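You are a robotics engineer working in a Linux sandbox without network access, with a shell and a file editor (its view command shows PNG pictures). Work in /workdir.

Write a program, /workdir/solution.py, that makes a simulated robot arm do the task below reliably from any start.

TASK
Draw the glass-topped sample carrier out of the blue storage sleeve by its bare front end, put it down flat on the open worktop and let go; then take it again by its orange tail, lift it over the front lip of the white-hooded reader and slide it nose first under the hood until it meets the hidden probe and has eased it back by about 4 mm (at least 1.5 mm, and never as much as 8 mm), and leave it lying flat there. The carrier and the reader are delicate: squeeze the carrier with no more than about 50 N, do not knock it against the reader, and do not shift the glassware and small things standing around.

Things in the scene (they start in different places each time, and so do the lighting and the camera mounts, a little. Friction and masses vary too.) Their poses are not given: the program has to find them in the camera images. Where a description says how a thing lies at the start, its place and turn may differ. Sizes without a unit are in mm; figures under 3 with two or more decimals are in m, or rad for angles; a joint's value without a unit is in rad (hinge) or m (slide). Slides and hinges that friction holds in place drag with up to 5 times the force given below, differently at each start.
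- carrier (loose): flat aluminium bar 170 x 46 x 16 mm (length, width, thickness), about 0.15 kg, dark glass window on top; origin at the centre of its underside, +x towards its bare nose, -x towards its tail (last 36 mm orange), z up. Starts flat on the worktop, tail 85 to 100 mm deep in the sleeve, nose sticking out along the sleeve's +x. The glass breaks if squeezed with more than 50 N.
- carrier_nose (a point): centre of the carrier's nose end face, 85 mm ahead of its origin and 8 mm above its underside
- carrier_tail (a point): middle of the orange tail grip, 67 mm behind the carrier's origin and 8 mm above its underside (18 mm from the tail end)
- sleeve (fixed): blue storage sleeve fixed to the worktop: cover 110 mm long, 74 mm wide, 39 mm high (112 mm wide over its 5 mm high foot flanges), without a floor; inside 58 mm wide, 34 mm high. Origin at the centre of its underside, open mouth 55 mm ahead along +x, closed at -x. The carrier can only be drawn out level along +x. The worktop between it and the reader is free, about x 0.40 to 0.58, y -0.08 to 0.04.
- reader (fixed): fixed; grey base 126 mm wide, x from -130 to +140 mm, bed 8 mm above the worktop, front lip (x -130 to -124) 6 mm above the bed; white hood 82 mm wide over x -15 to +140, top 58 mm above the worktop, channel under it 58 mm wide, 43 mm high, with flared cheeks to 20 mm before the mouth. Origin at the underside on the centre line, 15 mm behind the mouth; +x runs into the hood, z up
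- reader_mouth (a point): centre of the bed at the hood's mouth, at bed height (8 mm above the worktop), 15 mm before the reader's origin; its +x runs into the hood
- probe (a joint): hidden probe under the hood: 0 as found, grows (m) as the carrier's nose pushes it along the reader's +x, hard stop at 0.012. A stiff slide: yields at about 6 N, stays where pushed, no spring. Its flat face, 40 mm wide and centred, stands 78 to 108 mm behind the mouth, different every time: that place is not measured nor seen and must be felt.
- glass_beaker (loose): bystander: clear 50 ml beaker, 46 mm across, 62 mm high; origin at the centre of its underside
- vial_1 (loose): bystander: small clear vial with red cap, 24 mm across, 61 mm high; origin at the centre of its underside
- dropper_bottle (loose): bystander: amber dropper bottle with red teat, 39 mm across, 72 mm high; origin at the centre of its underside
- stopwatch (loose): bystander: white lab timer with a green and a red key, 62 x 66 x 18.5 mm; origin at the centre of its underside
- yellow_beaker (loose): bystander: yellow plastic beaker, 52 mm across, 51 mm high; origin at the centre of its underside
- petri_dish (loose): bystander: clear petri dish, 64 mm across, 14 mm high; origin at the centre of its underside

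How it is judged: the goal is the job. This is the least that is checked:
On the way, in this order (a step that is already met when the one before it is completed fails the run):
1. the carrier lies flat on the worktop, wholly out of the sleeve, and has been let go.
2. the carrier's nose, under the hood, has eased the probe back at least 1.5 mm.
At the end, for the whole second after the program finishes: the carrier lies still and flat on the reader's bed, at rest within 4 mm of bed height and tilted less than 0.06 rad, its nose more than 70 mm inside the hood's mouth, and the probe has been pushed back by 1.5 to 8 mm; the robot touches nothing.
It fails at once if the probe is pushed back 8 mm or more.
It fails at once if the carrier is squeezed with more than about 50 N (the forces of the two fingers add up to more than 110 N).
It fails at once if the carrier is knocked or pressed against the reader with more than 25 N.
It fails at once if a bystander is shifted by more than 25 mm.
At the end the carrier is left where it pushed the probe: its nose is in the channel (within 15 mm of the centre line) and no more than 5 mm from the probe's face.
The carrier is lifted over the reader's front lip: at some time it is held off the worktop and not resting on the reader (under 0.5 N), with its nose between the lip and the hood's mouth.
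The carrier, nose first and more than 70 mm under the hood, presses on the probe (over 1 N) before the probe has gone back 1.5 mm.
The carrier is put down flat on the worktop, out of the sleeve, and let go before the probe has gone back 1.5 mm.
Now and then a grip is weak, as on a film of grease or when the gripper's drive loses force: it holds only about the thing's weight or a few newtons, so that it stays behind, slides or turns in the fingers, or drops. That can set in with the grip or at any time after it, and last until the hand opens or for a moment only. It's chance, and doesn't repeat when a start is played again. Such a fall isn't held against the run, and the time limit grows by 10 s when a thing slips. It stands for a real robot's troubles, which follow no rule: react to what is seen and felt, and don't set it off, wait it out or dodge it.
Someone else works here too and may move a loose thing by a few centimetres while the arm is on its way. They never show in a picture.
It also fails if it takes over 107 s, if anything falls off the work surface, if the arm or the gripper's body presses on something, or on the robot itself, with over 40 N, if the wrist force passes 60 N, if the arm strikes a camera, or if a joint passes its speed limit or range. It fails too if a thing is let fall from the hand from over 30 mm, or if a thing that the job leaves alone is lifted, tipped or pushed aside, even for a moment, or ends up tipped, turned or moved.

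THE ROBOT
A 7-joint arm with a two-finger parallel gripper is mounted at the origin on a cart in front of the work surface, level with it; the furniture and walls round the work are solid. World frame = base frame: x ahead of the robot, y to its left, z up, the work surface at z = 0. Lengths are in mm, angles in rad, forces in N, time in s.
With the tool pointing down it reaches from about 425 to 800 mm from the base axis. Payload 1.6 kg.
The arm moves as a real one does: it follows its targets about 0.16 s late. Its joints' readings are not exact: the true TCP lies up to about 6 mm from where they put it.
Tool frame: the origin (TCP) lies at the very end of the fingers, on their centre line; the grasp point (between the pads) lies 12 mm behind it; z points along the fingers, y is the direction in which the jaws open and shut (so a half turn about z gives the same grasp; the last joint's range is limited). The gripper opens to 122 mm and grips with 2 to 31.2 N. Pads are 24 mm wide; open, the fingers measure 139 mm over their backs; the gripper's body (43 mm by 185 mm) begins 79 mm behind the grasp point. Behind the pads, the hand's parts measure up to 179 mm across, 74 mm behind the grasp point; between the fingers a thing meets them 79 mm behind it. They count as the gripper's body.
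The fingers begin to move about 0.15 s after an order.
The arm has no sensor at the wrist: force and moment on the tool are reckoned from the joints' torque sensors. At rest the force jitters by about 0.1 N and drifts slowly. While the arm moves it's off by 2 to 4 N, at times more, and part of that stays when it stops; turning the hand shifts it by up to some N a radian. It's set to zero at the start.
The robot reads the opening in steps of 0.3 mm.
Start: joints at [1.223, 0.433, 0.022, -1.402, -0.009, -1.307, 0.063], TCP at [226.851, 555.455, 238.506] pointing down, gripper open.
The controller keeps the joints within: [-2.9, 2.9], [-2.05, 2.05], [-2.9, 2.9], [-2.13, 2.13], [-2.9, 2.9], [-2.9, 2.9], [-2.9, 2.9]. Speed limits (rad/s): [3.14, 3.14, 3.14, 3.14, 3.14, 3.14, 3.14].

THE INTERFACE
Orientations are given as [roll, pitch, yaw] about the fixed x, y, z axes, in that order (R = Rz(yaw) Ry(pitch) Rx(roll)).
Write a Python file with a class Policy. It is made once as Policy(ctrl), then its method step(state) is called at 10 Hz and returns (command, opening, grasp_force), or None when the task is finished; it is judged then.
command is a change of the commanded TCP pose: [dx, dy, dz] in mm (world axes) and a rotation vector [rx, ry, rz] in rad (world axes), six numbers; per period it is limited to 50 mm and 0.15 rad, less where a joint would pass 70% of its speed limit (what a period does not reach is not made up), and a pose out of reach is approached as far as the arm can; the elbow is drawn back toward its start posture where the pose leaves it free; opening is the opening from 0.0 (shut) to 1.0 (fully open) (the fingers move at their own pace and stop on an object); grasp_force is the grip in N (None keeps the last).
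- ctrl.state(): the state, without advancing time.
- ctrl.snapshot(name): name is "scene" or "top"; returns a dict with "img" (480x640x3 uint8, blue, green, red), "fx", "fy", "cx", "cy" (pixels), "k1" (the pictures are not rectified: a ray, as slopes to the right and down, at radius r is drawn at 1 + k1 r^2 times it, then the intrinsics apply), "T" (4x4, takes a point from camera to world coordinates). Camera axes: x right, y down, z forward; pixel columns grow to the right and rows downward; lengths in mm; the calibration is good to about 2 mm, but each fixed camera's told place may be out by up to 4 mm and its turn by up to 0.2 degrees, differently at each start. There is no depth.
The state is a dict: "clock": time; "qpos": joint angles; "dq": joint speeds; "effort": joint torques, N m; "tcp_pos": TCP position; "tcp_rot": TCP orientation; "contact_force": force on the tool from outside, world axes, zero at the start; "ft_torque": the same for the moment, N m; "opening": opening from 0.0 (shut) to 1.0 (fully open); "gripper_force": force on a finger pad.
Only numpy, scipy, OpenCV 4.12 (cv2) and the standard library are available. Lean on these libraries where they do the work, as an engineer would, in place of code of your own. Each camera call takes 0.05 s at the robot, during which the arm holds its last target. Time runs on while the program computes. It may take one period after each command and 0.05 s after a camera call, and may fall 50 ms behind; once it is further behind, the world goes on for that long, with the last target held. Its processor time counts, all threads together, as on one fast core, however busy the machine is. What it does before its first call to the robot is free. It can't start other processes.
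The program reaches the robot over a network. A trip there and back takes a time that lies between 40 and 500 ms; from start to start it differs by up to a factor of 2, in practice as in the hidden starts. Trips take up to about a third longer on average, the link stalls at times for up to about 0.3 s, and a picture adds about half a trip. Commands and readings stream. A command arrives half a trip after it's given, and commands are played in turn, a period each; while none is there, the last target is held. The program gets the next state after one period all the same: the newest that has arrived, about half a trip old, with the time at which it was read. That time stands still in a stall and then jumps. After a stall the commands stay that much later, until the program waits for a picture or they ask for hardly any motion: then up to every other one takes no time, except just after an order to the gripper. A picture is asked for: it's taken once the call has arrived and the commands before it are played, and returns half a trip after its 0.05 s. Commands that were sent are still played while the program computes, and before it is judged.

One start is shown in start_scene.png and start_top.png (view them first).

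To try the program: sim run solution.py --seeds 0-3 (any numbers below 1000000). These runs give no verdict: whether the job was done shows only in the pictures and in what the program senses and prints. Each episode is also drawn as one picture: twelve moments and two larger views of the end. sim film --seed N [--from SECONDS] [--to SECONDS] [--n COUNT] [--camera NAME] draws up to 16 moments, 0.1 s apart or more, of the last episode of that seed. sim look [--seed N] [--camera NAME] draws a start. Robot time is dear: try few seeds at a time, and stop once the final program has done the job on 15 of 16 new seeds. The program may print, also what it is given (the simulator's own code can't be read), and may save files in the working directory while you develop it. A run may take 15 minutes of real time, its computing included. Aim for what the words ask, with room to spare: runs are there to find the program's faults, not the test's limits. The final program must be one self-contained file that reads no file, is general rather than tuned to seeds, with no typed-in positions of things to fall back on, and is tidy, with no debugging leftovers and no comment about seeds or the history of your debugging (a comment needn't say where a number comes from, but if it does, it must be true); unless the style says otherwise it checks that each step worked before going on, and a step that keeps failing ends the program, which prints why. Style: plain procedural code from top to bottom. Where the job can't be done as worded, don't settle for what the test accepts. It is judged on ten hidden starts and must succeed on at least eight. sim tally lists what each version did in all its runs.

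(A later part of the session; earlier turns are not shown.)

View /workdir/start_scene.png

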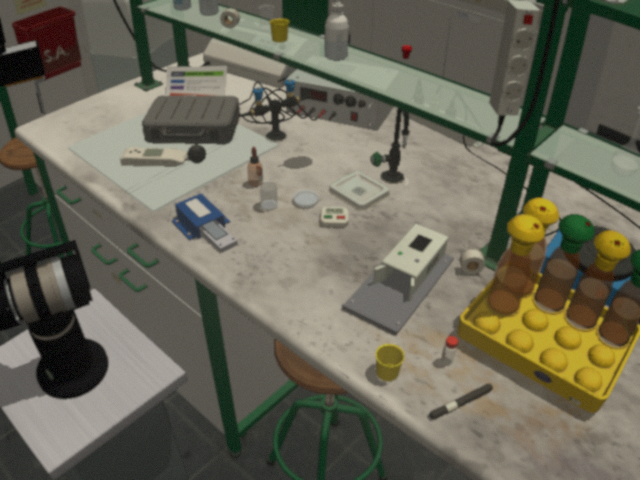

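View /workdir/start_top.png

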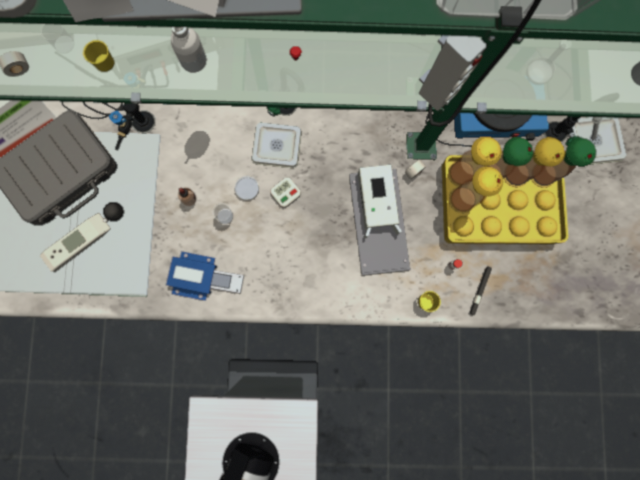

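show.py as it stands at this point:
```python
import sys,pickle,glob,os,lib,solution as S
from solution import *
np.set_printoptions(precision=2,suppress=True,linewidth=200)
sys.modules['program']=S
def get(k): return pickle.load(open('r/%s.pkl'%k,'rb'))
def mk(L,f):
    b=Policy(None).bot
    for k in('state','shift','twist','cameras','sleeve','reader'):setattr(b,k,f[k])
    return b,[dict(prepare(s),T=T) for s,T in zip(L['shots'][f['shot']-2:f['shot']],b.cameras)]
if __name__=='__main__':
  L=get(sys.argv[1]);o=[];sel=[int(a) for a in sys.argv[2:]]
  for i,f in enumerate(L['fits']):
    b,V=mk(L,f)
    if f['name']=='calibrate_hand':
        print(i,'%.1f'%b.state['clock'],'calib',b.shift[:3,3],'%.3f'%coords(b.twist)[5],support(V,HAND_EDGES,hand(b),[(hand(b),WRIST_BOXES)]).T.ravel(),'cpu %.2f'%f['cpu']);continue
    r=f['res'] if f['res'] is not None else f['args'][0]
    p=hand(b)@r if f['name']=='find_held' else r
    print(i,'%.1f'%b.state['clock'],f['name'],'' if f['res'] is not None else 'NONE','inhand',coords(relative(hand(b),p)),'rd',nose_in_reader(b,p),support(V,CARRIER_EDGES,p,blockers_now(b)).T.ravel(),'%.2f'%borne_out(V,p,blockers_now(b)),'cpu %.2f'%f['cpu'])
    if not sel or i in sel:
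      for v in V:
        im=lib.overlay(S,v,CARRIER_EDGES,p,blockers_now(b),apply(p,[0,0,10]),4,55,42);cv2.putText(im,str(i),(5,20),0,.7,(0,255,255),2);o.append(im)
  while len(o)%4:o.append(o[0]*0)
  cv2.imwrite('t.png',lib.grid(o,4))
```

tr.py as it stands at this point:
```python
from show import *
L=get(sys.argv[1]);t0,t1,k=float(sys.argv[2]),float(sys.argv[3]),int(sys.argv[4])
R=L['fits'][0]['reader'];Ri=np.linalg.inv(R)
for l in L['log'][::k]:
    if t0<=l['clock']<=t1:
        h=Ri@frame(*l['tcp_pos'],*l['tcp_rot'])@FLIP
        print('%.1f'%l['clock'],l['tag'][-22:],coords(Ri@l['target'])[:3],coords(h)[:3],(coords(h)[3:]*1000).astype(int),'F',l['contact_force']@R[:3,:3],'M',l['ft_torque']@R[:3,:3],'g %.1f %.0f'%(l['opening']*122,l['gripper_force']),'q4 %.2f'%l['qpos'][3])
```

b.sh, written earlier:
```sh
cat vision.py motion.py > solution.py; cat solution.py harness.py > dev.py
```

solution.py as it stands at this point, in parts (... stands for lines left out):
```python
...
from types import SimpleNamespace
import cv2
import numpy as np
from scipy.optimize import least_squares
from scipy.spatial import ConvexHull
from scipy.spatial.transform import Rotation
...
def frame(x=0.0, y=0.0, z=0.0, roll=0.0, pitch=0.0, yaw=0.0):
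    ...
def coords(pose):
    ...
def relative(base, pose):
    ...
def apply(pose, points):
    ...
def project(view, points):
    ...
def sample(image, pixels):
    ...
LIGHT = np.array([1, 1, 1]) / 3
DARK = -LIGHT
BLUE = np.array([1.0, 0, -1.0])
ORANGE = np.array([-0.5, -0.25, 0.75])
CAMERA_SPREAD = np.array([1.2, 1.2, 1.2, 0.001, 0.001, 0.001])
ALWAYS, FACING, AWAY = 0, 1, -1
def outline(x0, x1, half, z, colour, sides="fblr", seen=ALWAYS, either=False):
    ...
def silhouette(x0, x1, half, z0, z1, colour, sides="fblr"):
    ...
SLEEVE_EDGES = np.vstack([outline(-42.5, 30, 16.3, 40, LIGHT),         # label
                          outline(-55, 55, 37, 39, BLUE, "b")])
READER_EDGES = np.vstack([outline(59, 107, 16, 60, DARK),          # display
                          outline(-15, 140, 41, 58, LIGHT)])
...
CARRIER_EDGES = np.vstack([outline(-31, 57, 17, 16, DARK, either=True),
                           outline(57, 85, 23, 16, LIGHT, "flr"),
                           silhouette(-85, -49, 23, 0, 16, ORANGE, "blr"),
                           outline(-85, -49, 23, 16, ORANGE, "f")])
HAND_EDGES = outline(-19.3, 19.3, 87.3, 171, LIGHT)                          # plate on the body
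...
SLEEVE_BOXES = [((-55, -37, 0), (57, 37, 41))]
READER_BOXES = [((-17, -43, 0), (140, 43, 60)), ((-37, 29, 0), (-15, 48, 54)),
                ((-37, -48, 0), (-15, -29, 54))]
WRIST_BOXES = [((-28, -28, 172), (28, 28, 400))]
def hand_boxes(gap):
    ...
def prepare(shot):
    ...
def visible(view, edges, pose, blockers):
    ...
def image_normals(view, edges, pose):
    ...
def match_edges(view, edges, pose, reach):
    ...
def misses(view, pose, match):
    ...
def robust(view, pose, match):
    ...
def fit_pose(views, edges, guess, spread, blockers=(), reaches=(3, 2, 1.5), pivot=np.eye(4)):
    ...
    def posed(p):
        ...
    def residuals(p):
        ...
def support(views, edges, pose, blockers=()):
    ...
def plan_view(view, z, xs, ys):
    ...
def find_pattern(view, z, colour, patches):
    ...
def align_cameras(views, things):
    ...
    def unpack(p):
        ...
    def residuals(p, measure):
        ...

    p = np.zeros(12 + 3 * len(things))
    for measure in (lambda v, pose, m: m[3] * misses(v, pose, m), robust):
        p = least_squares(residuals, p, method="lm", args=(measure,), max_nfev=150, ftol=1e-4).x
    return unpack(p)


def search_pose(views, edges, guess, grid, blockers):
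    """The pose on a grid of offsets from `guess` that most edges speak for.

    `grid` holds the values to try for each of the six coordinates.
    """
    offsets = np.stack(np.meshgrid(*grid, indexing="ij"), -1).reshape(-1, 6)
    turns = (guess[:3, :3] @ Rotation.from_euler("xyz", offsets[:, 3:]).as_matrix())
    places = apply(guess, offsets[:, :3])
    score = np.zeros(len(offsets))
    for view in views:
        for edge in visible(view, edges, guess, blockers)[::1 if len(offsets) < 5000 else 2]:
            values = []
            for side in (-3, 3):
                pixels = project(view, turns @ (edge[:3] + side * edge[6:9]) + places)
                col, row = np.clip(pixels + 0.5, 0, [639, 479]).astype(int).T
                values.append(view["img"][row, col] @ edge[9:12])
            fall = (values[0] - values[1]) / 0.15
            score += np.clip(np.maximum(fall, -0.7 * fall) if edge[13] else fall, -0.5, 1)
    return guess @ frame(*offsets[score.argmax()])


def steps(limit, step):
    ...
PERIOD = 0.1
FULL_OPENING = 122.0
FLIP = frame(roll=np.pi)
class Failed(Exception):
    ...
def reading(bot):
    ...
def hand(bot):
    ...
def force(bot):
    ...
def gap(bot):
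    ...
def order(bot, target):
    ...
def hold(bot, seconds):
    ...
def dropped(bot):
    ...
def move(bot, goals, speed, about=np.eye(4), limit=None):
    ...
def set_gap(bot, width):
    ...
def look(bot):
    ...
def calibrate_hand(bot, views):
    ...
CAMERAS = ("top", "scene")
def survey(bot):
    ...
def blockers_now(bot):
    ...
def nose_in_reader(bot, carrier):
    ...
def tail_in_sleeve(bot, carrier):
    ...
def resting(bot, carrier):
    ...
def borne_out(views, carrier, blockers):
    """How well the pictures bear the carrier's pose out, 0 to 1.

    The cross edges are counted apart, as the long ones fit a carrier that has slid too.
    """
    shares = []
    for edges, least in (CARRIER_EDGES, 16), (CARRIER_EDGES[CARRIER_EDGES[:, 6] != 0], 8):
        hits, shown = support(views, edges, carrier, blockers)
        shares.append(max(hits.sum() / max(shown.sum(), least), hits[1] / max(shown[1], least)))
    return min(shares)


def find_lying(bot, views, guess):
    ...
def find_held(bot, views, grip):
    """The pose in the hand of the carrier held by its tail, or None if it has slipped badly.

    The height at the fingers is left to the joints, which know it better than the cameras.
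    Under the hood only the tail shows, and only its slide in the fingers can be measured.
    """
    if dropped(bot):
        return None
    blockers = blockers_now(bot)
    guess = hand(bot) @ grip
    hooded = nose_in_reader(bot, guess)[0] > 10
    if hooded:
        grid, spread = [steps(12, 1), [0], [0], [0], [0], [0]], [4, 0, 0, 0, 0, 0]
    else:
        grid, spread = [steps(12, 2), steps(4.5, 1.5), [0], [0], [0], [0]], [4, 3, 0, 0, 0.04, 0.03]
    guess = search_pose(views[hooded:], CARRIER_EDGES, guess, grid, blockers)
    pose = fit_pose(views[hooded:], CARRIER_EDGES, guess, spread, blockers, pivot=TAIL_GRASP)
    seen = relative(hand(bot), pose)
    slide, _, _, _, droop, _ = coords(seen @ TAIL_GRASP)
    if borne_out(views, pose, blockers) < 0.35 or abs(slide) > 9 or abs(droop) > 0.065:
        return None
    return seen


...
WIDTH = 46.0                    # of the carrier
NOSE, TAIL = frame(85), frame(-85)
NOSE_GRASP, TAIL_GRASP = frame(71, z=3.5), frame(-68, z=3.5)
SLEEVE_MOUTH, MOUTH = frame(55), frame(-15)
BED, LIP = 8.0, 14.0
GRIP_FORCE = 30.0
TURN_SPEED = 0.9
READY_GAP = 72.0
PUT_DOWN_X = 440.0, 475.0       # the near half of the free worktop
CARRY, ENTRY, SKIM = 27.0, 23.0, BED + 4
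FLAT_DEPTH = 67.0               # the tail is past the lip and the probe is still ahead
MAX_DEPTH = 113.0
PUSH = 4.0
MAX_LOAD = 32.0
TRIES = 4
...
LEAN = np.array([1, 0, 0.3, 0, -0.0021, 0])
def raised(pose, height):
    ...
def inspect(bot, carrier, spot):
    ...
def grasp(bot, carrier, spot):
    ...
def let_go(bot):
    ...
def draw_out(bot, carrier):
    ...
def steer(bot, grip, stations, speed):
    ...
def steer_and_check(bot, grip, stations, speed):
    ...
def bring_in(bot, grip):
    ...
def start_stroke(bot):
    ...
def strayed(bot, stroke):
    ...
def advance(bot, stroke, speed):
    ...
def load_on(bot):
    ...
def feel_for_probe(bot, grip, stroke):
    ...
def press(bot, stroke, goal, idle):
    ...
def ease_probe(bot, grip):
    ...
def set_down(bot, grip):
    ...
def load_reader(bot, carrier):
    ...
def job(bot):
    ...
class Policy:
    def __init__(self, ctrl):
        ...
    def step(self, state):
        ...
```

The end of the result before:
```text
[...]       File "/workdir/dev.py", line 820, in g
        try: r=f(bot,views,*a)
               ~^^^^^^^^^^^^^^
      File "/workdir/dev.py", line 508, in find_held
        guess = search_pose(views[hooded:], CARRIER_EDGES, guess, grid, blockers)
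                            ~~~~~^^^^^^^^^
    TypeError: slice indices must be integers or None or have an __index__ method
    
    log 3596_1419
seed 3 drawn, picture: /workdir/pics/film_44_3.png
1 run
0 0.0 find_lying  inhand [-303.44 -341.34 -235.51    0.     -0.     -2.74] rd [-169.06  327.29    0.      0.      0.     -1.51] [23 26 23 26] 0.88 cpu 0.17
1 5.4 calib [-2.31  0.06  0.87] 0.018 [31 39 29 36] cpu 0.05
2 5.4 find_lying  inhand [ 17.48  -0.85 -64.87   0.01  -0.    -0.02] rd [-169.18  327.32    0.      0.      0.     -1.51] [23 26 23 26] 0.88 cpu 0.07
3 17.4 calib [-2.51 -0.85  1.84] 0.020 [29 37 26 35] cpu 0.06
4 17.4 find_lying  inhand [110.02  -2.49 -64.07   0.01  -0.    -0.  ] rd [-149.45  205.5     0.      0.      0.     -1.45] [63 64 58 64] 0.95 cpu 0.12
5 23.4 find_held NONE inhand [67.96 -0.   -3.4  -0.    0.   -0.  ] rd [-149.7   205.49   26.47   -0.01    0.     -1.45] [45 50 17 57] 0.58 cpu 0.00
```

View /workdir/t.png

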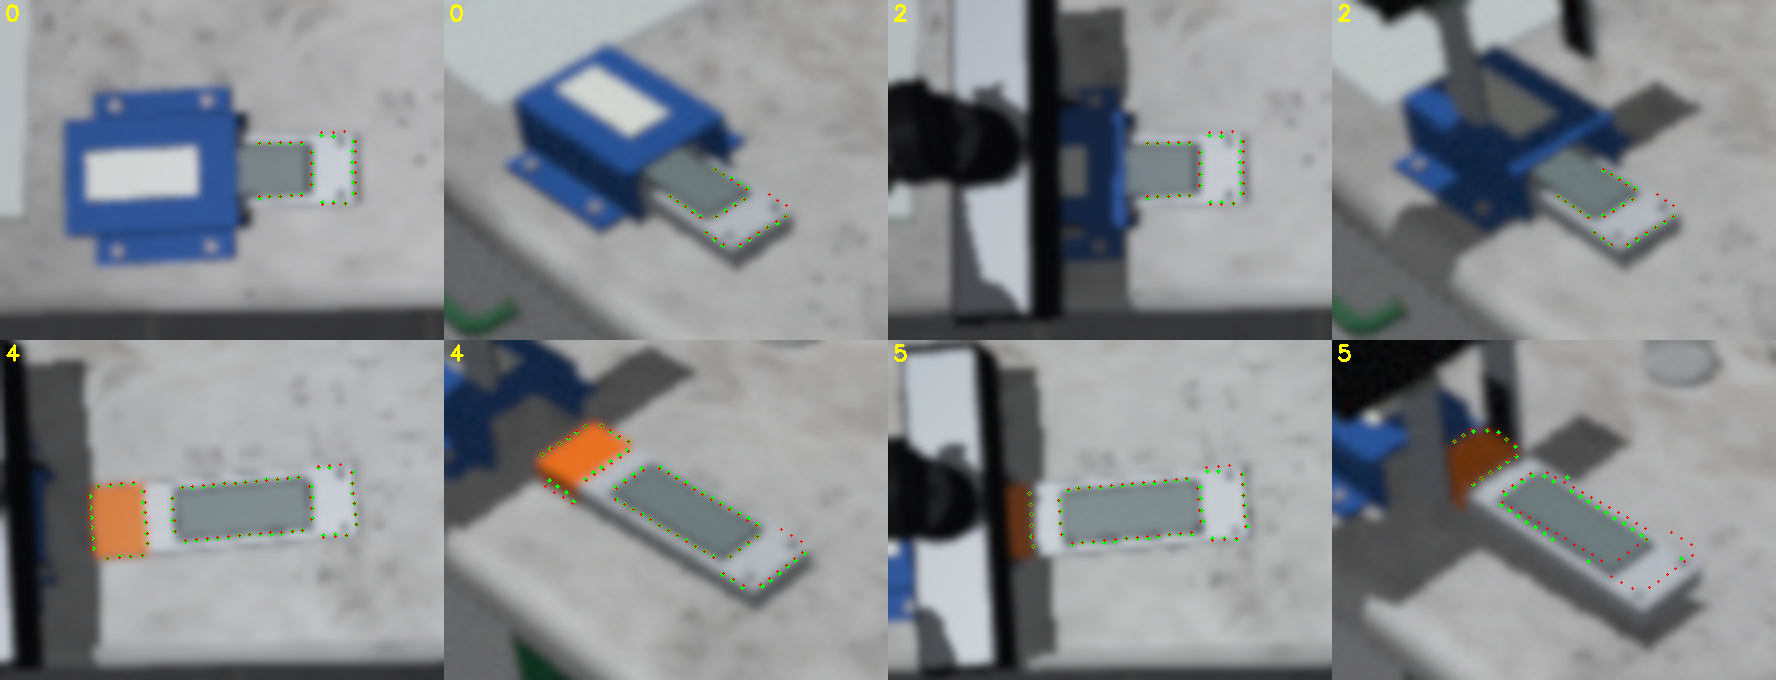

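```bash
cd /workdir; python3 - <<'E'
s=open('motion.py').read()
a=s.index("    hooded = nose");b=s.index("    seen = relative(hand(bot), pose)")
s=s[:a]+'''    if nose_in_reader(bot, guess)[0] > 10:
        views = views[1:]
        grid, spread = [steps(12, 1), [0], [0], [0], [0], [0]], [4, 0, 0, 0, 0, 0]
    else:
        grid = [steps(12, 2), steps(4.5, 1.5), [0], [0], steps(0.06, 0.015), steps(0.015, 0.015)]
        spread = [4, 3, 0, 0, 0.03, 0.03]
    guess = search_pose(views, CARRIER_EDGES, guess, grid, blockers, TAIL_GRASP)
    pose = fit_pose(views, CARRIER_EDGES, guess, spread, blockers, pivot=TAIL_GRASP)
'''+s[b:]
s=s.replace("hits[1] / max(shown[1], least)","hits[-1] / max(shown[-1], least)")
s=s.replace("guess, grid, blockers):\n    \"\"\"The pose on","guess, grid, blockers, pivot=np.eye(4)):\n    \"\"\"The pose on")
s=s.replace("for each of the six coordinates.","for each of the six coordinates at `pivot`.")
s=s.replace('''    turns = (guess[:3, :3] @ Rotation.from_euler("xyz", offsets[:, 3:]).as_matrix())
    places = apply(guess, offsets[:, :3])
''','''    poses = np.tile(np.eye(4), (len(offsets), 1, 1))
    poses[:, :3, :3] = Rotation.from_euler("xyz", offsets[:, 3:]).as_matrix()
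    poses[:, :3, 3] = offsets[:, :3]
    poses = guess @ pivot @ poses @ np.linalg.inv(pivot)
    turns, places = poses[:, :3, :3].reshape(-1, 3), poses[:, :3, 3].copy()
''').replace("turns @ (edge[:3] + side * edge[6:9]) + places","(turns @ (edge[:3] + side * edge[6:9])).reshape(-1, 3) + places").replace("return guess @ frame(*offsets[score.argmax()])","return poses[score.argmax()]")
open('motion.py','w').write(s)
E
sh b.sh; sim run dev.py --seeds 3;python3 show.py 3596_1419
```

View /workdir/t.png

```text
seed 3: ran (55.65 s, 1.36 s of it while the program computed)
  peaks (forces smoothed over 0.04 s; joint_speed as a share of its limit): {'wrist_N': 12.73, 'joint_speed': 0.33}
  printed:
    49.8 probe met 93.5 mm in and pushed back 3.7 mm (slip 0.2 mm)
    54.0 final [95.72 -0.58  8.    0.    0.   -0.05] 97.17426522908272
    log 3596_1419
seed 3 drawn, picture: /workdir/pics/film_45_3.png
1 run
0 0.0 find_lying  inhand [-303.34 -341.41 -235.51    0.     -0.     -2.74] rd [-169.48  327.08    0.      0.      0.     -1.51] [23 26 23 26] 0.88 cpu 0.07
1 5.6 calib [-2.44  0.15  0.91] 0.019 [31 39 29 36] cpu 0.04
2 5.6 find_lying  inhand [ 17.6   -0.57 -64.86   0.01  -0.    -0.02] rd [-169.45  327.1     0.      0.      0.     -1.51] [23 26 23 26] 0.88 cpu 0.06
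3 17.6 calib [-2.83  0.8   1.16] 0.023 [29 37 26 35] cpu 0.04
4 17.6 find_lying  inhand [113.68  -0.98 -63.38   0.01  -0.    -0.03] rd [-149.49  202.94    0.      0.      0.     -1.47] [62 64 56 64] 0.92 cpu 0.09
5 23.6 find_held  inhand [67.67  0.36 -3.78  0.    0.   -0.01] rd [-149.87  203.17   25.79   -0.01    0.01   -1.47] [50 51 49 57] 0.92 cpu 0.09
6 26.0 find_held  inhand [67.87  0.97 -2.85  0.   -0.01 -0.01] rd [-64.32 110.14  27.77  -0.01  -0.01  -1.3 ] [44 44 43 50] 0.88 cpu 0.09
7 29.5 find_held  inhand [71.96  0.54 -2.33  0.   -0.02 -0.02] rd [-12.11  -0.98  23.56  -0.    -0.    -0.01] [31 36  9 15] 0.71 cpu 0.06
8 34.6 find_held  inhand [75.09  0.49 -2.27  0.   -0.02 -0.02] rd [69.96  0.07 11.45 -0.01  0.    0.  ] [0 6 6 9] 0.38 cpu 0.01
9 43.1 find_held  inhand [75.3   0.48 -2.27  0.   -0.02 -0.02] rd [93.51 -0.1  10.94  0.    0.   -0.  ] [0 2 6 9] 0.38 cpu 0.01
10 49.8 find_held  inhand [75.12  0.48 -2.27  0.   -0.02 -0.02] rd [97.   -2.42 12.53 -0.01  0.   -0.  ] [0 1 6 9] 0.38 cpu 0.01
11 54.0 calib [-0.39  3.85  1.78] 0.022 [27 38 32 35] cpu 0.03
12 54.0 find_lying  inhand [ 57.93 -48.71 -64.16   0.01  -0.    -0.06] rd [95.72 -0.58  8.    0.    0.   -0.05] [ 6 10 18 28] 0.64 cpu 0.12
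```

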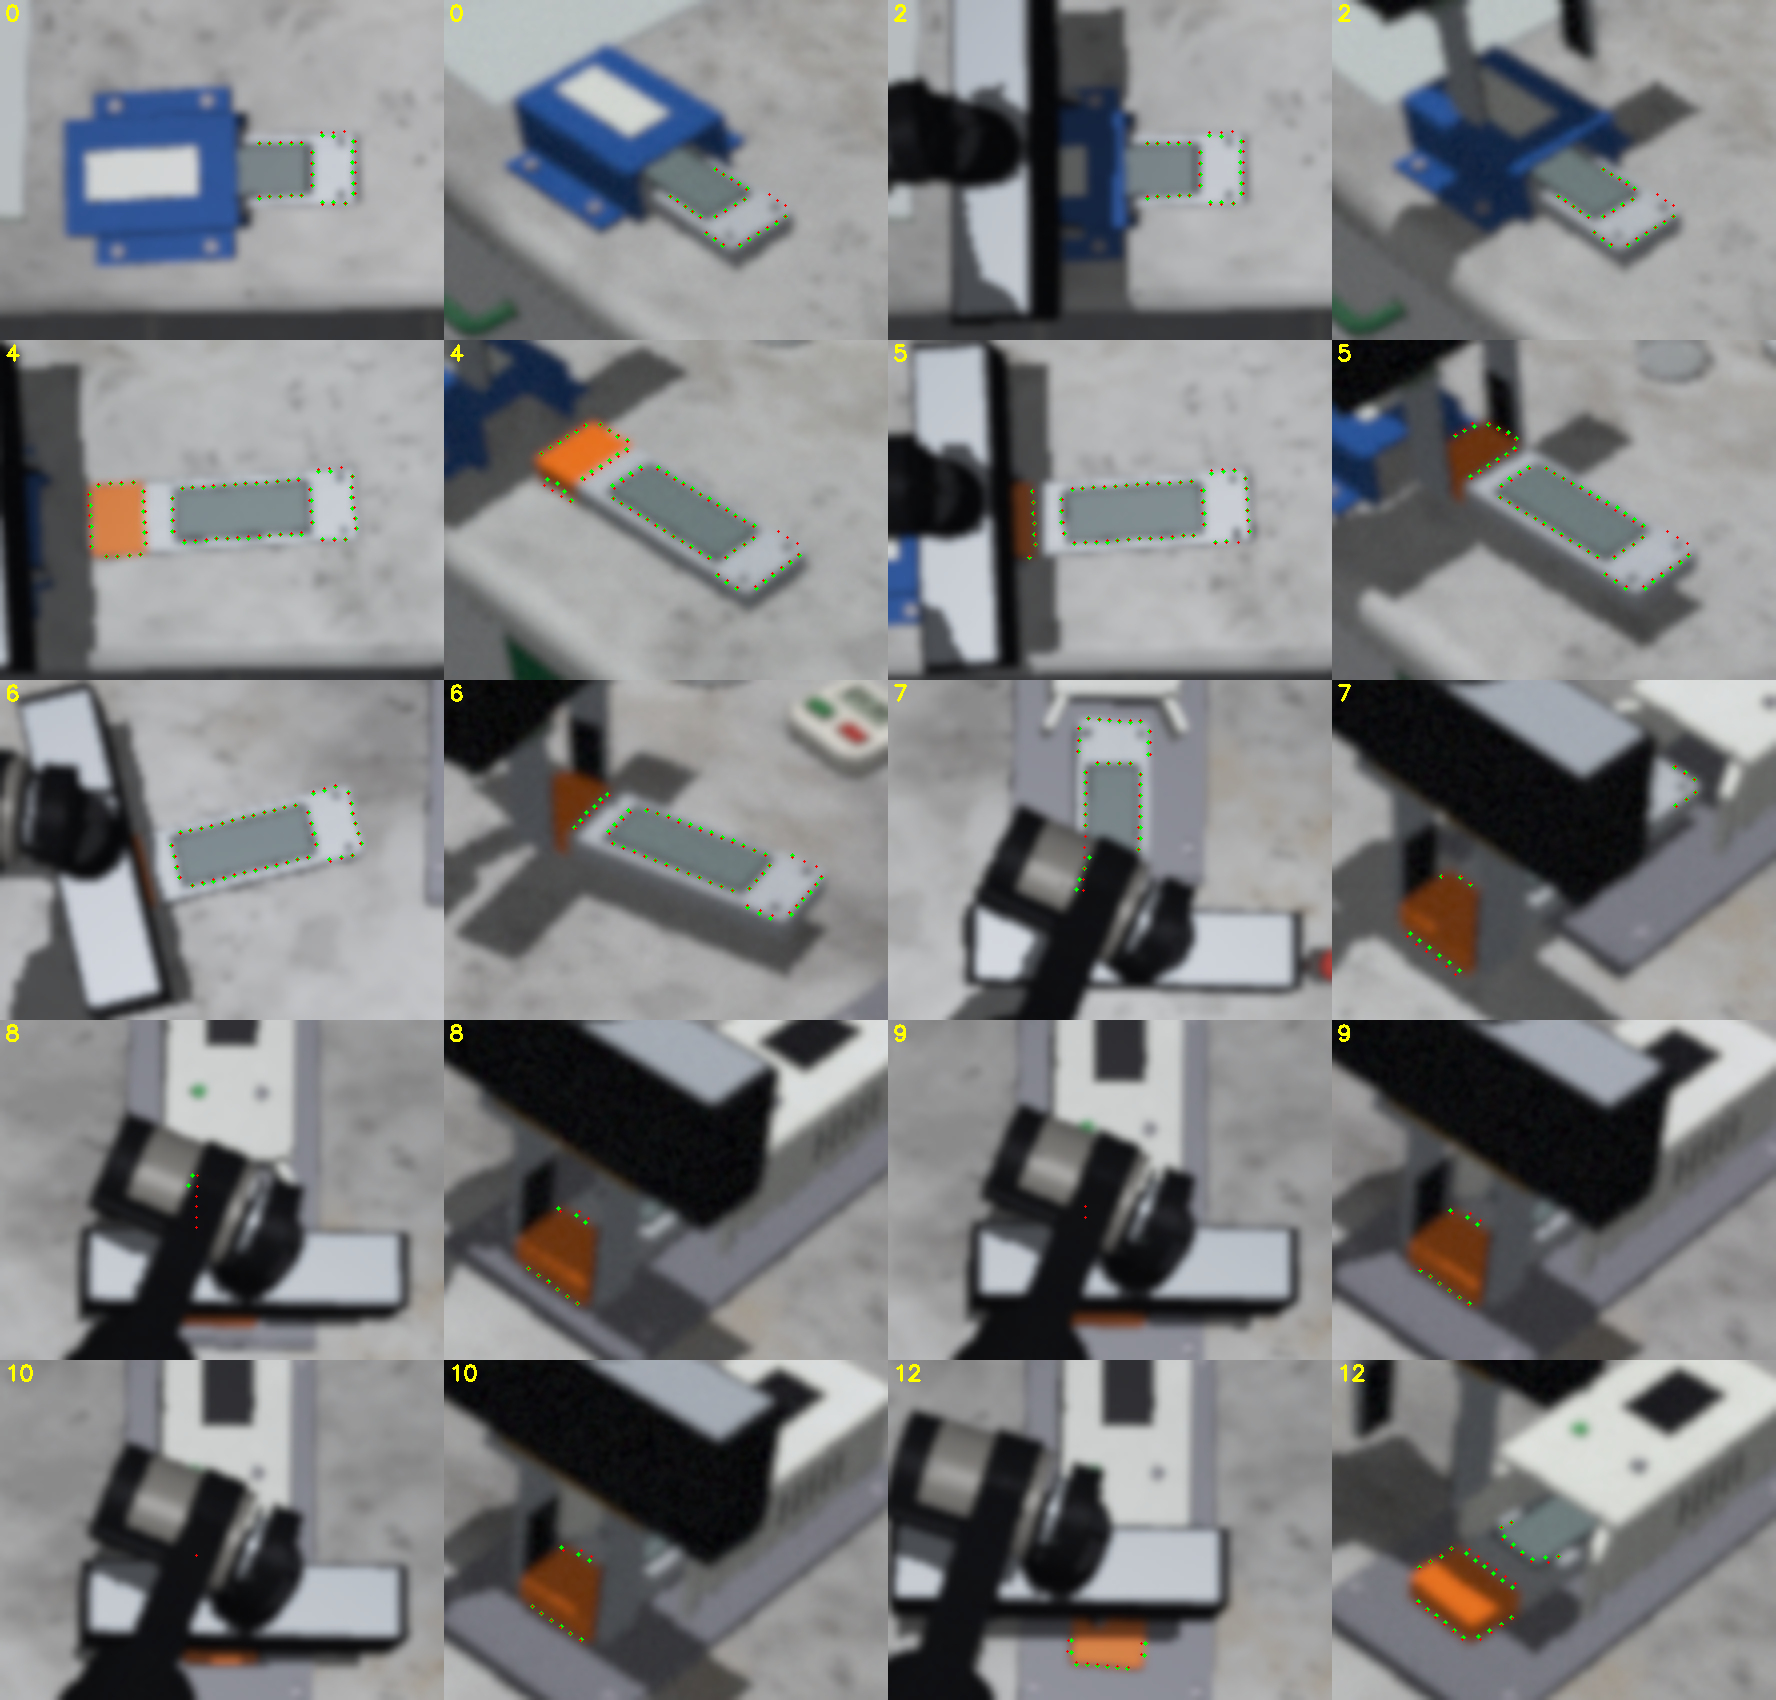

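```bash
cd /workdir; python3 tr.py 3596_1419 33 54 2 | cut -c1-170; cat > t5.py <<'E'
from show import *
L=get('3596_1419');o=[]
for i in(4,5,9,12):
    f=L['fits'][i];b,V=mk(L,f);p=hand(b)@f['res'] if f['name']=='find_held' else f['res']
    for v in V:o.append(lib.overlay(S,v,CARRIER_EDGES,p,blockers_now(b),apply(p,[-62,0,10]),10,22,20))
cv2.imwrite('t.png',lib.grid(o,4))
E
python3 t5.py
```

View /workdir/t.png

```text
33.0 r_and_check/steer/move [-103.15   -2.36   19.42] [-104.17   -2.47   23.05] [-5 19 -5] F [-0.27 -2.89 -3.18] M [-0.16  0.18 -0.11] g 45.7 30 q4 -1.75
33.2 r_and_check/steer/move [-102.65   -2.36   17.17] [-104.01   -2.38   21.61] [-5 19 -6] F [-0.12 -2.54 -3.12] M [-0.15  0.17 -0.1 ] g 45.7 30 q4 -1.75
33.4 r_and_check/steer/move [-102.19   -2.36   15.07] [-103.5    -2.35   19.49] [-5 19 -6] F [-0.17 -3.23 -3.28] M [-0.18  0.17 -0.13] g 45.7 30 q4 -1.75
33.6 r_and_check/steer/move [-102.03   -2.36   14.35] [-102.65   -2.5    17.26] [-5 18 -5] F [-0.53 -2.78 -3.68] M [-0.17  0.22 -0.11] g 45.7 30 q4 -1.75
33.8 er_and_check/look/hold [-102.03   -2.36   14.35] [-102.18   -2.46   15.29] [-5 18 -5] F [-0.2  -2.5  -4.03] M [-0.14  0.21 -0.1 ] g 45.7 30 q4 -1.75
34.0 e_probe/feel_for_probe [-101.68   -2.36   14.36] [-102.09   -2.46   14.41] [-5 19 -5] F [-0.39 -2.55 -4.13] M [-0.14  0.21 -0.11] g 45.7 30 q4 -1.75
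34.8 e_probe/feel_for_probe [-100.98   -2.33   14.35] [-101.87   -2.56   14.41] [-5 18 -5] F [ 0.01 -2.21 -4.36] M [-0.11  0.21 -0.09] g 45.7 30 q4 -1.75
35.0 e_probe/feel_for_probe [-100.28   -2.31   14.34] [-101.32   -2.61   14.41] [-5 17 -5] F [ 0.31 -2.46 -4.55] M [-0.13  0.2  -0.1 ] g 45.7 30 q4 -1.75
35.2 e_probe/feel_for_probe [-99.58  -2.28  14.35] [-100.79   -2.6    14.27] [-4 17 -5] F [-0.02 -2.36 -4.53] M [-0.12  0.22 -0.1 ] g 45.7 30 q4 -1.75
35.4 e_probe/feel_for_probe [-98.88  -2.26  14.36] [-100.23   -2.43   14.28] [-4 18 -5] F [-0.11 -2.57 -4.2 ] M [-0.14  0.21 -0.11] g 45.7 30 q4 -1.75
35.6 e_probe/feel_for_probe [-98.18  -2.26  14.37] [-99.55  -2.34  14.29] [-3 18 -5] F [-0.19 -2.46 -4.04] M [-0.13  0.22 -0.1 ] g 45.7 30 q4 -1.75
35.8 e_probe/feel_for_probe [-97.48  -2.26  14.37] [-98.98  -2.36  14.28] [-2 18 -6] F [ 0.17 -2.83 -3.78] M [-0.16  0.17 -0.11] g 45.7 30 q4 -1.74
36.0 e_probe/feel_for_probe [-96.78  -2.26  14.38] [-98.24  -2.36  14.29] [-2 17 -6] F [ 0.15 -2.69 -3.94] M [-0.16  0.19 -0.11] g 45.7 30 q4 -1.74
36.2 e_probe/feel_for_probe [-96.08  -2.26  14.38] [-97.55  -2.36  14.3 ] [-2 17 -6] F [-0.06 -2.58 -4.04] M [-0.15  0.2  -0.1 ] g 45.7 30 q4 -1.74
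36.4 e_probe/feel_for_probe [-95.38  -2.26  14.39] [-96.86  -2.36  14.33] [-1 17 -6] F [-0.31 -2.27 -3.94] M [-0.12  0.22 -0.1 ] g 45.7 30 q4 -1.74
36.6 e_probe/feel_for_probe [-94.68  -2.26  14.39] [-96.19  -2.36  14.32] [-1 17 -6] F [-0.18 -2.3  -3.91] M [-0.13  0.21 -0.09] g 45.7 30 q4 -1.74
36.8 e_probe/feel_for_probe [-93.98  -2.26  14.4 ] [-95.45  -2.38  14.36] [-1 17 -6] F [-0.15 -2.62 -3.91] M [-0.14  0.21 -0.11] g 45.7 30 q4 -1.73
37.0 e_probe/feel_for_probe [-93.28  -2.27  14.4 ] [-94.75  -2.33  14.35] [-1 17 -5] F [-0.21 -2.46 -3.91] M [-0.14  0.2  -0.1 ] g 45.7 30 q4 -1.73
37.2 e_probe/feel_for_probe [-92.58  -2.27  14.4 ] [-94.05  -2.35  14.33] [-1 17 -5] F [ 0.29 -2.25 -3.76] M [-0.12  0.18 -0.09] g 45.7 30 q4 -1.73
37.4 e_probe/feel_for_probe [-91.88  -2.27  14.41] [-93.38  -2.32  14.3 ] [ 0 17 -5] F [ 0.15 -2.29 -3.32] M [-0.13  0.16 -0.09] g 45.7 30 q4 -1.73
37.6 e_probe/feel_for_probe [-91.18  -2.27  14.41] [-92.66  -2.4   14.32] [ 0 16 -6] F [ 0.54 -2.14 -3.38] M [-0.12  0.14 -0.08] g 45.7 30 q4 -1.73
37.8 e_probe/feel_for_probe [-90.48  -2.27  14.41] [-91.94  -2.35  14.36] [ 0 16 -6] F [ 0.41 -2.41 -3.6 ] M [-0.14  0.16 -0.09] g 45.7 30 q4 -1.72
38.0 e_probe/feel_for_probe [-89.78  -2.27  14.41] [-91.27  -2.33  14.34] [ 0 16 -6] F [ 0.03 -2.19 -3.61] M [-0.12  0.19 -0.09] g 45.7 30 q4 -1.72
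38.2 e_probe/feel_for_probe [-89.08  -2.27  14.41] [-90.58  -2.35  14.37] [ 0 16 -6] F [-0.   -2.62 -3.61] M [-0.15  0.18 -0.1 ] g 45.7 30 q4 -1.72
38.4 e_probe/feel_for_probe [-88.38  -2.26  14.41] [-89.85  -2.41  14.39] [ 0 16 -6] F [ 0.25 -2.82 -3.69] M [-0.17  0.16 -0.11] g 45.7 30 q4 -1.72
38.6 e_probe/feel_for_probe [-87.68  -2.26  14.41] [-89.18  -2.39  14.35] [ 0 16 -6] F [ 0.23 -3.12 -3.63] M [-0.18  0.17 -0.13] g 45.7 30 q4 -1.72
38.8 e_probe/feel_for_probe [-86.98  -2.25  14.41] [-88.49  -2.41  14.38] [ 0 16 -6] F [ 0.32 -2.97 -3.53] M [-0.18  0.15 -0.13] g 45.7 30 q4 -1.72
39.0 e_probe/feel_for_probe [-86.28  -2.24  14.4 ] [-87.83  -2.46  14.39] [ 0 16 -6] F [ 0.2  -2.75 -3.39] M [-0.16  0.15 -0.11] g 45.7 30 q4 -1.71
39.2 e_probe/feel_for_probe [-85.58  -2.22  14.4 ] [-87.18  -2.53  14.37] [ 0 16 -6] F [ 0.53 -2.91 -3.02] M [-0.17  0.13 -0.11] g 45.7 30 q4 -1.71
39.4 e_probe/feel_for_probe [-84.88  -2.19  14.4 ] [-86.53  -2.59  14.38] [ 0 16 -6] F [ 0.51 -2.33 -3.03] M [-0.13  0.12 -0.08] g 45.7 30 q4 -1.71
39.6 e_probe/feel_for_probe [-84.18  -2.16  14.4 ] [-85.87  -2.64  14.38] [ 0 16 -7] F [ 0.37 -2.42 -2.75] M [-0.14  0.12 -0.09] g 45.7 30 q4 -1.71
39.8 e_probe/feel_for_probe [-83.48  -2.12  14.39] [-85.22  -2.69  14.39] [ 0 16 -7] F [ 0.4  -2.63 -2.44] M [-0.16  0.11 -0.1 ] g 45.7 30 q4 -1.71
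40.0 e_probe/feel_for_probe [-82.78  -2.08  14.39] [-84.53  -2.69  14.39] [ 0 16 -7] F [ 0.15 -2.83 -2.34] M [-0.18  0.12 -0.12] g 45.7 30 q4 -1.70
40.2 e_probe/feel_for_probe [-82.08  -2.03  14.38] [-83.92  -2.8   14.4 ] [ 0 16 -7] F [-0.01 -2.82 -2.61] M [-0.17  0.14 -0.11] g 45.7 30 q4 -1.70
40.4 e_probe/feel_for_probe [-81.38  -1.98  14.38] [-83.22  -2.74  14.34] [ 0 16 -7] F [-0.1  -2.95 -2.73] M [-0.18  0.15 -0.12] g 45.7 30 q4 -1.70
40.6 e_probe/feel_for_probe [-80.68  -1.99  14.38] [-82.19  -2.13  14.29] [ 0 16 -6] F [ 0.12 -3.3  -2.72] M [-0.2   0.14 -0.13] g 45.7 30 q4 -1.70
40.8 e_probe/feel_for_probe [-79.98  -2.04  14.39] [-81.49  -2.01  14.27] [ 0 16 -6] F [-0.54 -3.06 -2.5 ] M [-0.18  0.17 -0.12] g 45.7 30 q4 -1.70
41.0 e_probe/feel_for_probe [-79.28  -2.08  14.39] [-80.73  -2.06  14.33] [ 0 16 -6] F [-0.42 -3.1  -2.48] M [-0.18  0.17 -0.13] g 45.7 30 q4 -1.70
41.2 e_probe/feel_for_probe [-78.58  -2.11  14.4 ] [-80.08  -2.13  14.3 ] [ 0 16 -6] F [-0.43 -3.05 -2.59] M [-0.18  0.16 -0.12] g 45.7 30 q4 -1.69
41.4 e_probe/feel_for_probe [-77.88  -2.13  14.4 ] [-79.39  -2.16  14.34] [ 0 16 -6] F [-0.07 -2.9  -2.88] M [-0.17  0.15 -0.11] g 45.7 30 q4 -1.69
41.6 e_probe/feel_for_probe [-77.18  -2.16  14.41] [-79.02  -2.2   14.26] [ 0 17 -6] F [-0.42 -2.8  -2.93] M [-0.17  0.21 -0.11] g 45.7 30 q4 -1.69
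41.8 e_probe/feel_for_probe [-76.48  -2.17  14.58] [-78.96  -2.29  14.08] [ 0 18 -6] F [-1.5  -2.74 -2.71] M [-0.15  0.36 -0.12] g 45.7 30 q4 -1.69
42.0 e_probe/feel_for_probe [-75.78  -2.17  14.83] [-78.92  -2.36  13.95] [ 0 19 -7] F [-2.71 -2.76 -2.26] M [-0.15  0.54 -0.13] g 45.7 30 q4 -1.69
42.2 e_probe/feel_for_probe [-75.08  -2.17  15.07] [-78.88  -2.33  14.  ] [ 0 20 -7] F [-3.89 -2.81 -2.34] M [-0.13  0.74 -0.14] g 45.7 30 q4 -1.69
42.4 r/ease_probe/look/hold [-75.08  -2.17  15.07] [-78.85  -2.32  13.95] [ 0 20 -7] F [-5.36 -2.46 -2.52] M [-0.08  1.04 -0.12] g 45.7 30 q4 -1.69
42.6 eader/ease_probe/press [-74.68  -2.17  15.21] [-78.83  -2.35  13.9 ] [ 0 20 -7] F [-5.89 -2.25 -2.47] M [-0.07  1.13 -0.13] g 45.7 30 q4 -1.69
43.5 eader/ease_probe/press [-73.88  -2.18  15.49] [-78.82  -2.35  13.88] [ 0 20 -7] F [-6.12 -2.26 -2.49] M [-0.08  1.16 -0.12] g 45.7 30 q4 -1.69
43.6 eader/ease_probe/press [-73.08  -2.18  15.81] [-78.86  -2.35  13.84] [ 0 20 -7] F [-6.41 -2.35 -2.55] M [-0.08  1.21 -0.12] g 45.7 30 q4 -1.69
43.9 eader/ease_probe/press [-72.28  -2.19  16.1 ] [-78.82  -2.28  13.75] [ 0 19 -7] F [-6.91 -2.2  -2.52] M [-0.05  1.29 -0.12] g 45.7 30 q4 -1.69
44.0 eader/ease_probe/press [-71.48  -2.14  16.42] [-78.86  -2.94  13.87] [ 0 19 -3] F [-7.04 -2.04 -2.61] M [-0.02  1.34 -0.1 ] g 45.7 30 q4 -1.69
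44.2 eader/ease_probe/press [-70.68  -2.07  16.72] [-78.88  -3.01  13.88] [ 0 18 -3] F [-7.65 -1.62 -2.67] M [ 0.02  1.43 -0.07] g 45.7 30 q4 -1.69
44.5 eader/ease_probe/press [-69.88  -2.    17.02] [-78.86  -2.95  13.81] [ 0 18 -3] F [-8.02 -1.63 -2.61] M [ 0.04  1.48 -0.07] g 45.7 30 q4 -1.69
44.6 eader/ease_probe/press [-69.08  -1.93  17.32] [-78.81  -2.97  13.76] [ 0 18 -3] F [-8.32 -1.3  -2.74] M [ 0.06  1.55 -0.05] g 45.7 30 q4 -1.69
44.9 eader/ease_probe/press [-68.28  -1.85  17.63] [-78.83  -3.04  13.8 ] [ 1 18 -3] F [-8.9  -1.05 -2.86] M [ 0.12  1.64 -0.02] g 45.7 30 q4 -1.69
45.0 eader/ease_probe/press [-67.48  -1.76  17.94] [-78.82  -3.1   13.79] [ 1 17 -3] F [-9.48 -0.93 -2.84] M [0.15 1.74 0.02] g 45.7 30 q4 -1.69
45.2 eader/ease_probe/press [-66.68  -1.68  18.24] [-78.8   -3.03  13.77] [ 1 17 -3] F [-9.73 -0.98 -3.02] M [0.15 1.81 0.01] g 45.7 30 q4 -1.69
45.5 eader/ease_probe/press [-65.88  -1.6   18.55] [-78.8   -3.02  13.79] [ 1 17 -3] F [-10.23  -0.53  -3.1 ] M [0.18 1.91 0.03] g 45.7 30 q4 -1.69
45.6 eader/ease_probe/press [-65.08  -1.53  18.87] [-78.82  -2.99  13.75] [ 1 17 -3] F [-10.77  -0.47  -3.19] M [0.21 1.99 0.03] g 45.7 30 q4 -1.69
45.8 eader/ease_probe/press [-64.28  -1.45  19.16] [-78.76  -2.96  13.75] [ 2 17 -3] F [-11.13  -0.31  -3.18] M [0.22 2.05 0.04] g 45.7 30 q4 -1.69
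46.0 eader/ease_probe/press [-63.48  -1.38  19.48] [-78.78  -3.02  13.74] [ 2 17 -4] F [-11.56  -0.35  -3.19] M [0.23 2.15 0.05] g 45.7 30 q4 -1.69
46.2 eader/ease_probe/press [-62.68  -1.3   19.79] [-78.75  -2.93  13.72] [ 2 17 -3] F [-12.13  -0.29  -3.23] M [0.24 2.23 0.05] g 45.7 30 q4 -1.69
46.5 eader/ease_probe/press [-61.88  -1.23  20.1 ] [-78.74  -2.93  13.7 ] [ 2 17 -4] F [-12.42  -0.26  -3.22] M [0.26 2.31 0.06] g 45.7 30 q4 -1.69
46.6 eader/ease_probe/press [-61.08  -1.13  20.41] [-78.73  -3.34  13.8 ] [ 0 17 -4] F [-12.83  -0.68  -3.39] M [ 0.21  2.39 -0.02] g 45.7 30 q4 -1.69
46.9 eader/ease_probe/press [-60.28  -0.86  20.69] [-78.75  -4.6   14.  ] [-3 18 -1] F [-12.48  -0.98  -3.62] M [ 0.19  2.45 -0.01] g 45.7 30 q4 -1.69
47.0 eader/ease_probe/press [-59.48  -0.59  20.93] [-78.58  -4.61  13.96] [-3 17 -1] F [-12.38  -0.5   -3.53] M [0.24 2.43 0.02] g 45.7 30 q4 -1.69
47.2 eader/ease_probe/press [-58.88  -0.33  21.  ] [-78.07  -4.48  14.05] [-2 16 -2] F [-12.36  -0.61  -4.15] M [0.23 2.51 0.01] g 45.7 30 q4 -1.69
47.4 eader/ease_probe/press [-58.48  -0.09  20.98] [-77.51  -4.22  14.15] [-2 15 -3] F [-12.49  -0.77  -4.48] M [ 0.2   2.56 -0.01] g 45.7 30 q4 -1.69
47.6 eader/ease_probe/press [-58.08   0.12  20.95] [-76.99  -4.08  14.33] [-2 15 -4] F [-12.8   -1.3   -4.79] M [ 0.16  2.63 -0.04] g 45.7 30 q4 -1.68
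47.9 eader/ease_probe/press [-57.68   0.33  20.9 ] [-76.47  -4.02  14.53] [-2 14 -5] F [-12.39  -1.29  -5.09] M [ 0.17  2.66 -0.03] g 45.7 30 q4 -1.68
48.0 eader/ease_probe/press [-57.28   0.53  20.79] [-75.86  -4.14  14.79] [-3 13 -7] F [-12.48  -1.47  -5.34] M [ 0.11  2.64 -0.07] g 45.7 30 q4 -1.68
48.2 eader/ease_probe/press [-75.98  -2.36  14.35] [-75.36  -4.3   15.14] [-3 13 -6] F [-12.49  -1.16  -5.78] M [ 0.18  2.73 -0.02] g 45.7 30 q4 -1.68
48.5 eader/ease_probe/press [-75.98  -2.36  14.35] [-75.08  -4.52  15.15] [-5 15 -7] F [-9.74 -0.78 -4.54] M [ 0.09  2.06 -0.1 ] g 45.7 30 q4 -1.68
48.6 eader/ease_probe/press [-75.98  -2.36  14.35] [-75.14  -4.25  15.1 ] [-5 17 -9] F [-6.74 -1.12 -3.46] M [ 0.    1.34 -0.08] g 45.7 30 q4 -1.68
48.8 eader/ease_probe/press [-75.98  -2.36  14.35] [-75.16  -4.26  15.16] [-6 18 -9] F [-6.32 -1.27 -3.23] M [-0.01  1.27 -0.08] g 45.7 30 q4 -1.68
49.0 r/ease_probe/look/hold [-75.98  -2.36  14.35] [-75.16  -4.23  15.15] [-6 18 -9] F [-6.24 -1.08 -3.27] M [ 0.01  1.27 -0.08] g 45.7 30 q4 -1.68
49.2 load_reader/steer/move [-75.98  -2.36  14.26] [-75.18  -4.28  15.2 ] [-6 18 -9] F [-6.25 -1.31 -3.29] M [-0.    1.26 -0.08] g 45.7 30 q4 -1.68
50.1 load_reader/steer/move [-75.99  -2.36  13.35] [-75.18  -4.27  15.18] [-6 18 -9] F [-6.19 -1.38 -3.18] M [-0.01  1.25 -0.09] g 45.7 30 q4 -1.68
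50.3 load_reader/steer/move [-76.    -2.36  12.02] [-75.17  -4.25  15.18] [-6 18 -9] F [-6.18 -1.33 -3.22] M [ 0.    1.26 -0.08] g 45.7 30 q4 -1.68
50.5 load_reader/steer/move [-76.02  -2.36  10.78] [-75.17  -4.24  14.68] [-6 18 -9] F [-6.28 -1.36 -2.36] M [-0.01  1.15 -0.09] g 45.7 30 q4 -1.68
50.7 load_reader/steer/move [-76.02  -2.36  10.35] [-75.17  -4.67  13.78] [ -7  18 -10] F [-6.22 -1.16 -2.35] M [ 0.    1.18 -0.07] g 45.7 30 q4 -1.68
50.9 load_reader/hold [-76.02  -2.36  10.35] [-75.14  -5.22  12.77] [ -7  18 -10] F [-6.45 -1.13 -2.56] M [-0.    1.17 -0.08] g 45.7 30 q4 -1.68
51.1 oad_reader/let_go/hold [-76.02  -2.36  10.35] [-75.14  -5.26  12.34] [ -8  18 -11] F [-6.42 -1.18 -2.29] M [-0.02  1.15 -0.09] g 45.7 30 q4 -1.68
51.3 oad_reader/let_go/hold [-76.02  -2.36  10.35] [-75.14  -5.27  12.31] [ -8  18 -11] F [-6.43 -1.34 -2.31] M [-0.01  1.16 -0.08] g 45.7 30 q4 -1.68
51.5 _reader/let_go/set_gap [-76.02  -2.36  10.35] [-75.16  -5.23  12.27] [ -7  18 -11] F [-6.5  -1.16 -2.32] M [-0.01  1.17 -0.09] g 45.7 30 q4 -1.68
51.7 _reader/let_go/set_gap [-76.02  -2.36  10.35] [-75.17  -5.27  12.29] [ -8  18 -11] F [-6.54 -1.2  -2.47] M [-0.01  1.16 -0.08] g 45.7 30 q4 -1.68
51.9 er/let_go/set_gap/hold [-76.02  -2.36  10.35] [-65.23  -3.08  13.67] [-11  -3  -8] F [-0.34 -1.82  0.11] M [-0.05  0.14 -0.14] g 46.9 0 q4 -1.67
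52.1 ad_reader/inspect/move [-75.74  -2.24  12.19] [-66.82   1.7   12.16] [-8  3  4] F [ 0.86 -2.3  -1.87] M [-0.11  0.01 -0.08] g 56.9 0 q4 -1.68
52.3 ad_reader/inspect/move [-72.96  -1.01  30.29] [-73.68  -0.42  10.97] [-4 16 -2] F [ 0.12 -2.47 -2.69] M [-0.14  0.1  -0.07] g 58.1 0 q4 -1.68
52.5 ad_reader/inspect/move [-68.88   0.79  56.87] [-73.04   2.69  10.73] [-3 18  2] F [ 0.25 -1.98 -2.06] M [-0.1   0.05 -0.09] g 58.1 0 q4 -1.68
52.7 ad_reader/inspect/move [-65.39  14.92  70.34] [-76.19   3.61  25.08] [ 0 28  4] F [-1.15 -3.67 -2.06] M [-0.22  0.14 -0.16] g 58.1 0 q4 -1.67
52.9 ad_reader/inspect/move [-62.7   39.85  70.34] [-69.07   0.97  55.08] [-11   9   4] F [-0.5  -3.77 -2.53] M [-0.22  0.14 -0.15] g 58.1 0 q4 -1.65
53.1 ad_reader/inspect/move [-61.78  48.4   70.34] [-66.89  10.19  70.97] [-14   6  -7] F [-0.44 -3.03 -2.29] M [-0.17  0.14 -0.09] g 58.1 0 q4 -1.65
53.3 ader/inspect/look/hold [-61.78  48.4   70.34] [-60.61  42.58  71.24] [-5  3  1] F [ 0.73 -0.09 -2.  ] M [ 0.04  0.03 -0.08] g 58.1 0 q4 -1.66
53.5  [-61.78  48.4   70.34] [-61.68  48.66  70.62] [-5  4 -5] F [-0.31 -1.66 -1.94] M [-0.08  0.1  -0.08] g 58.1 0 q4 -1.67
```

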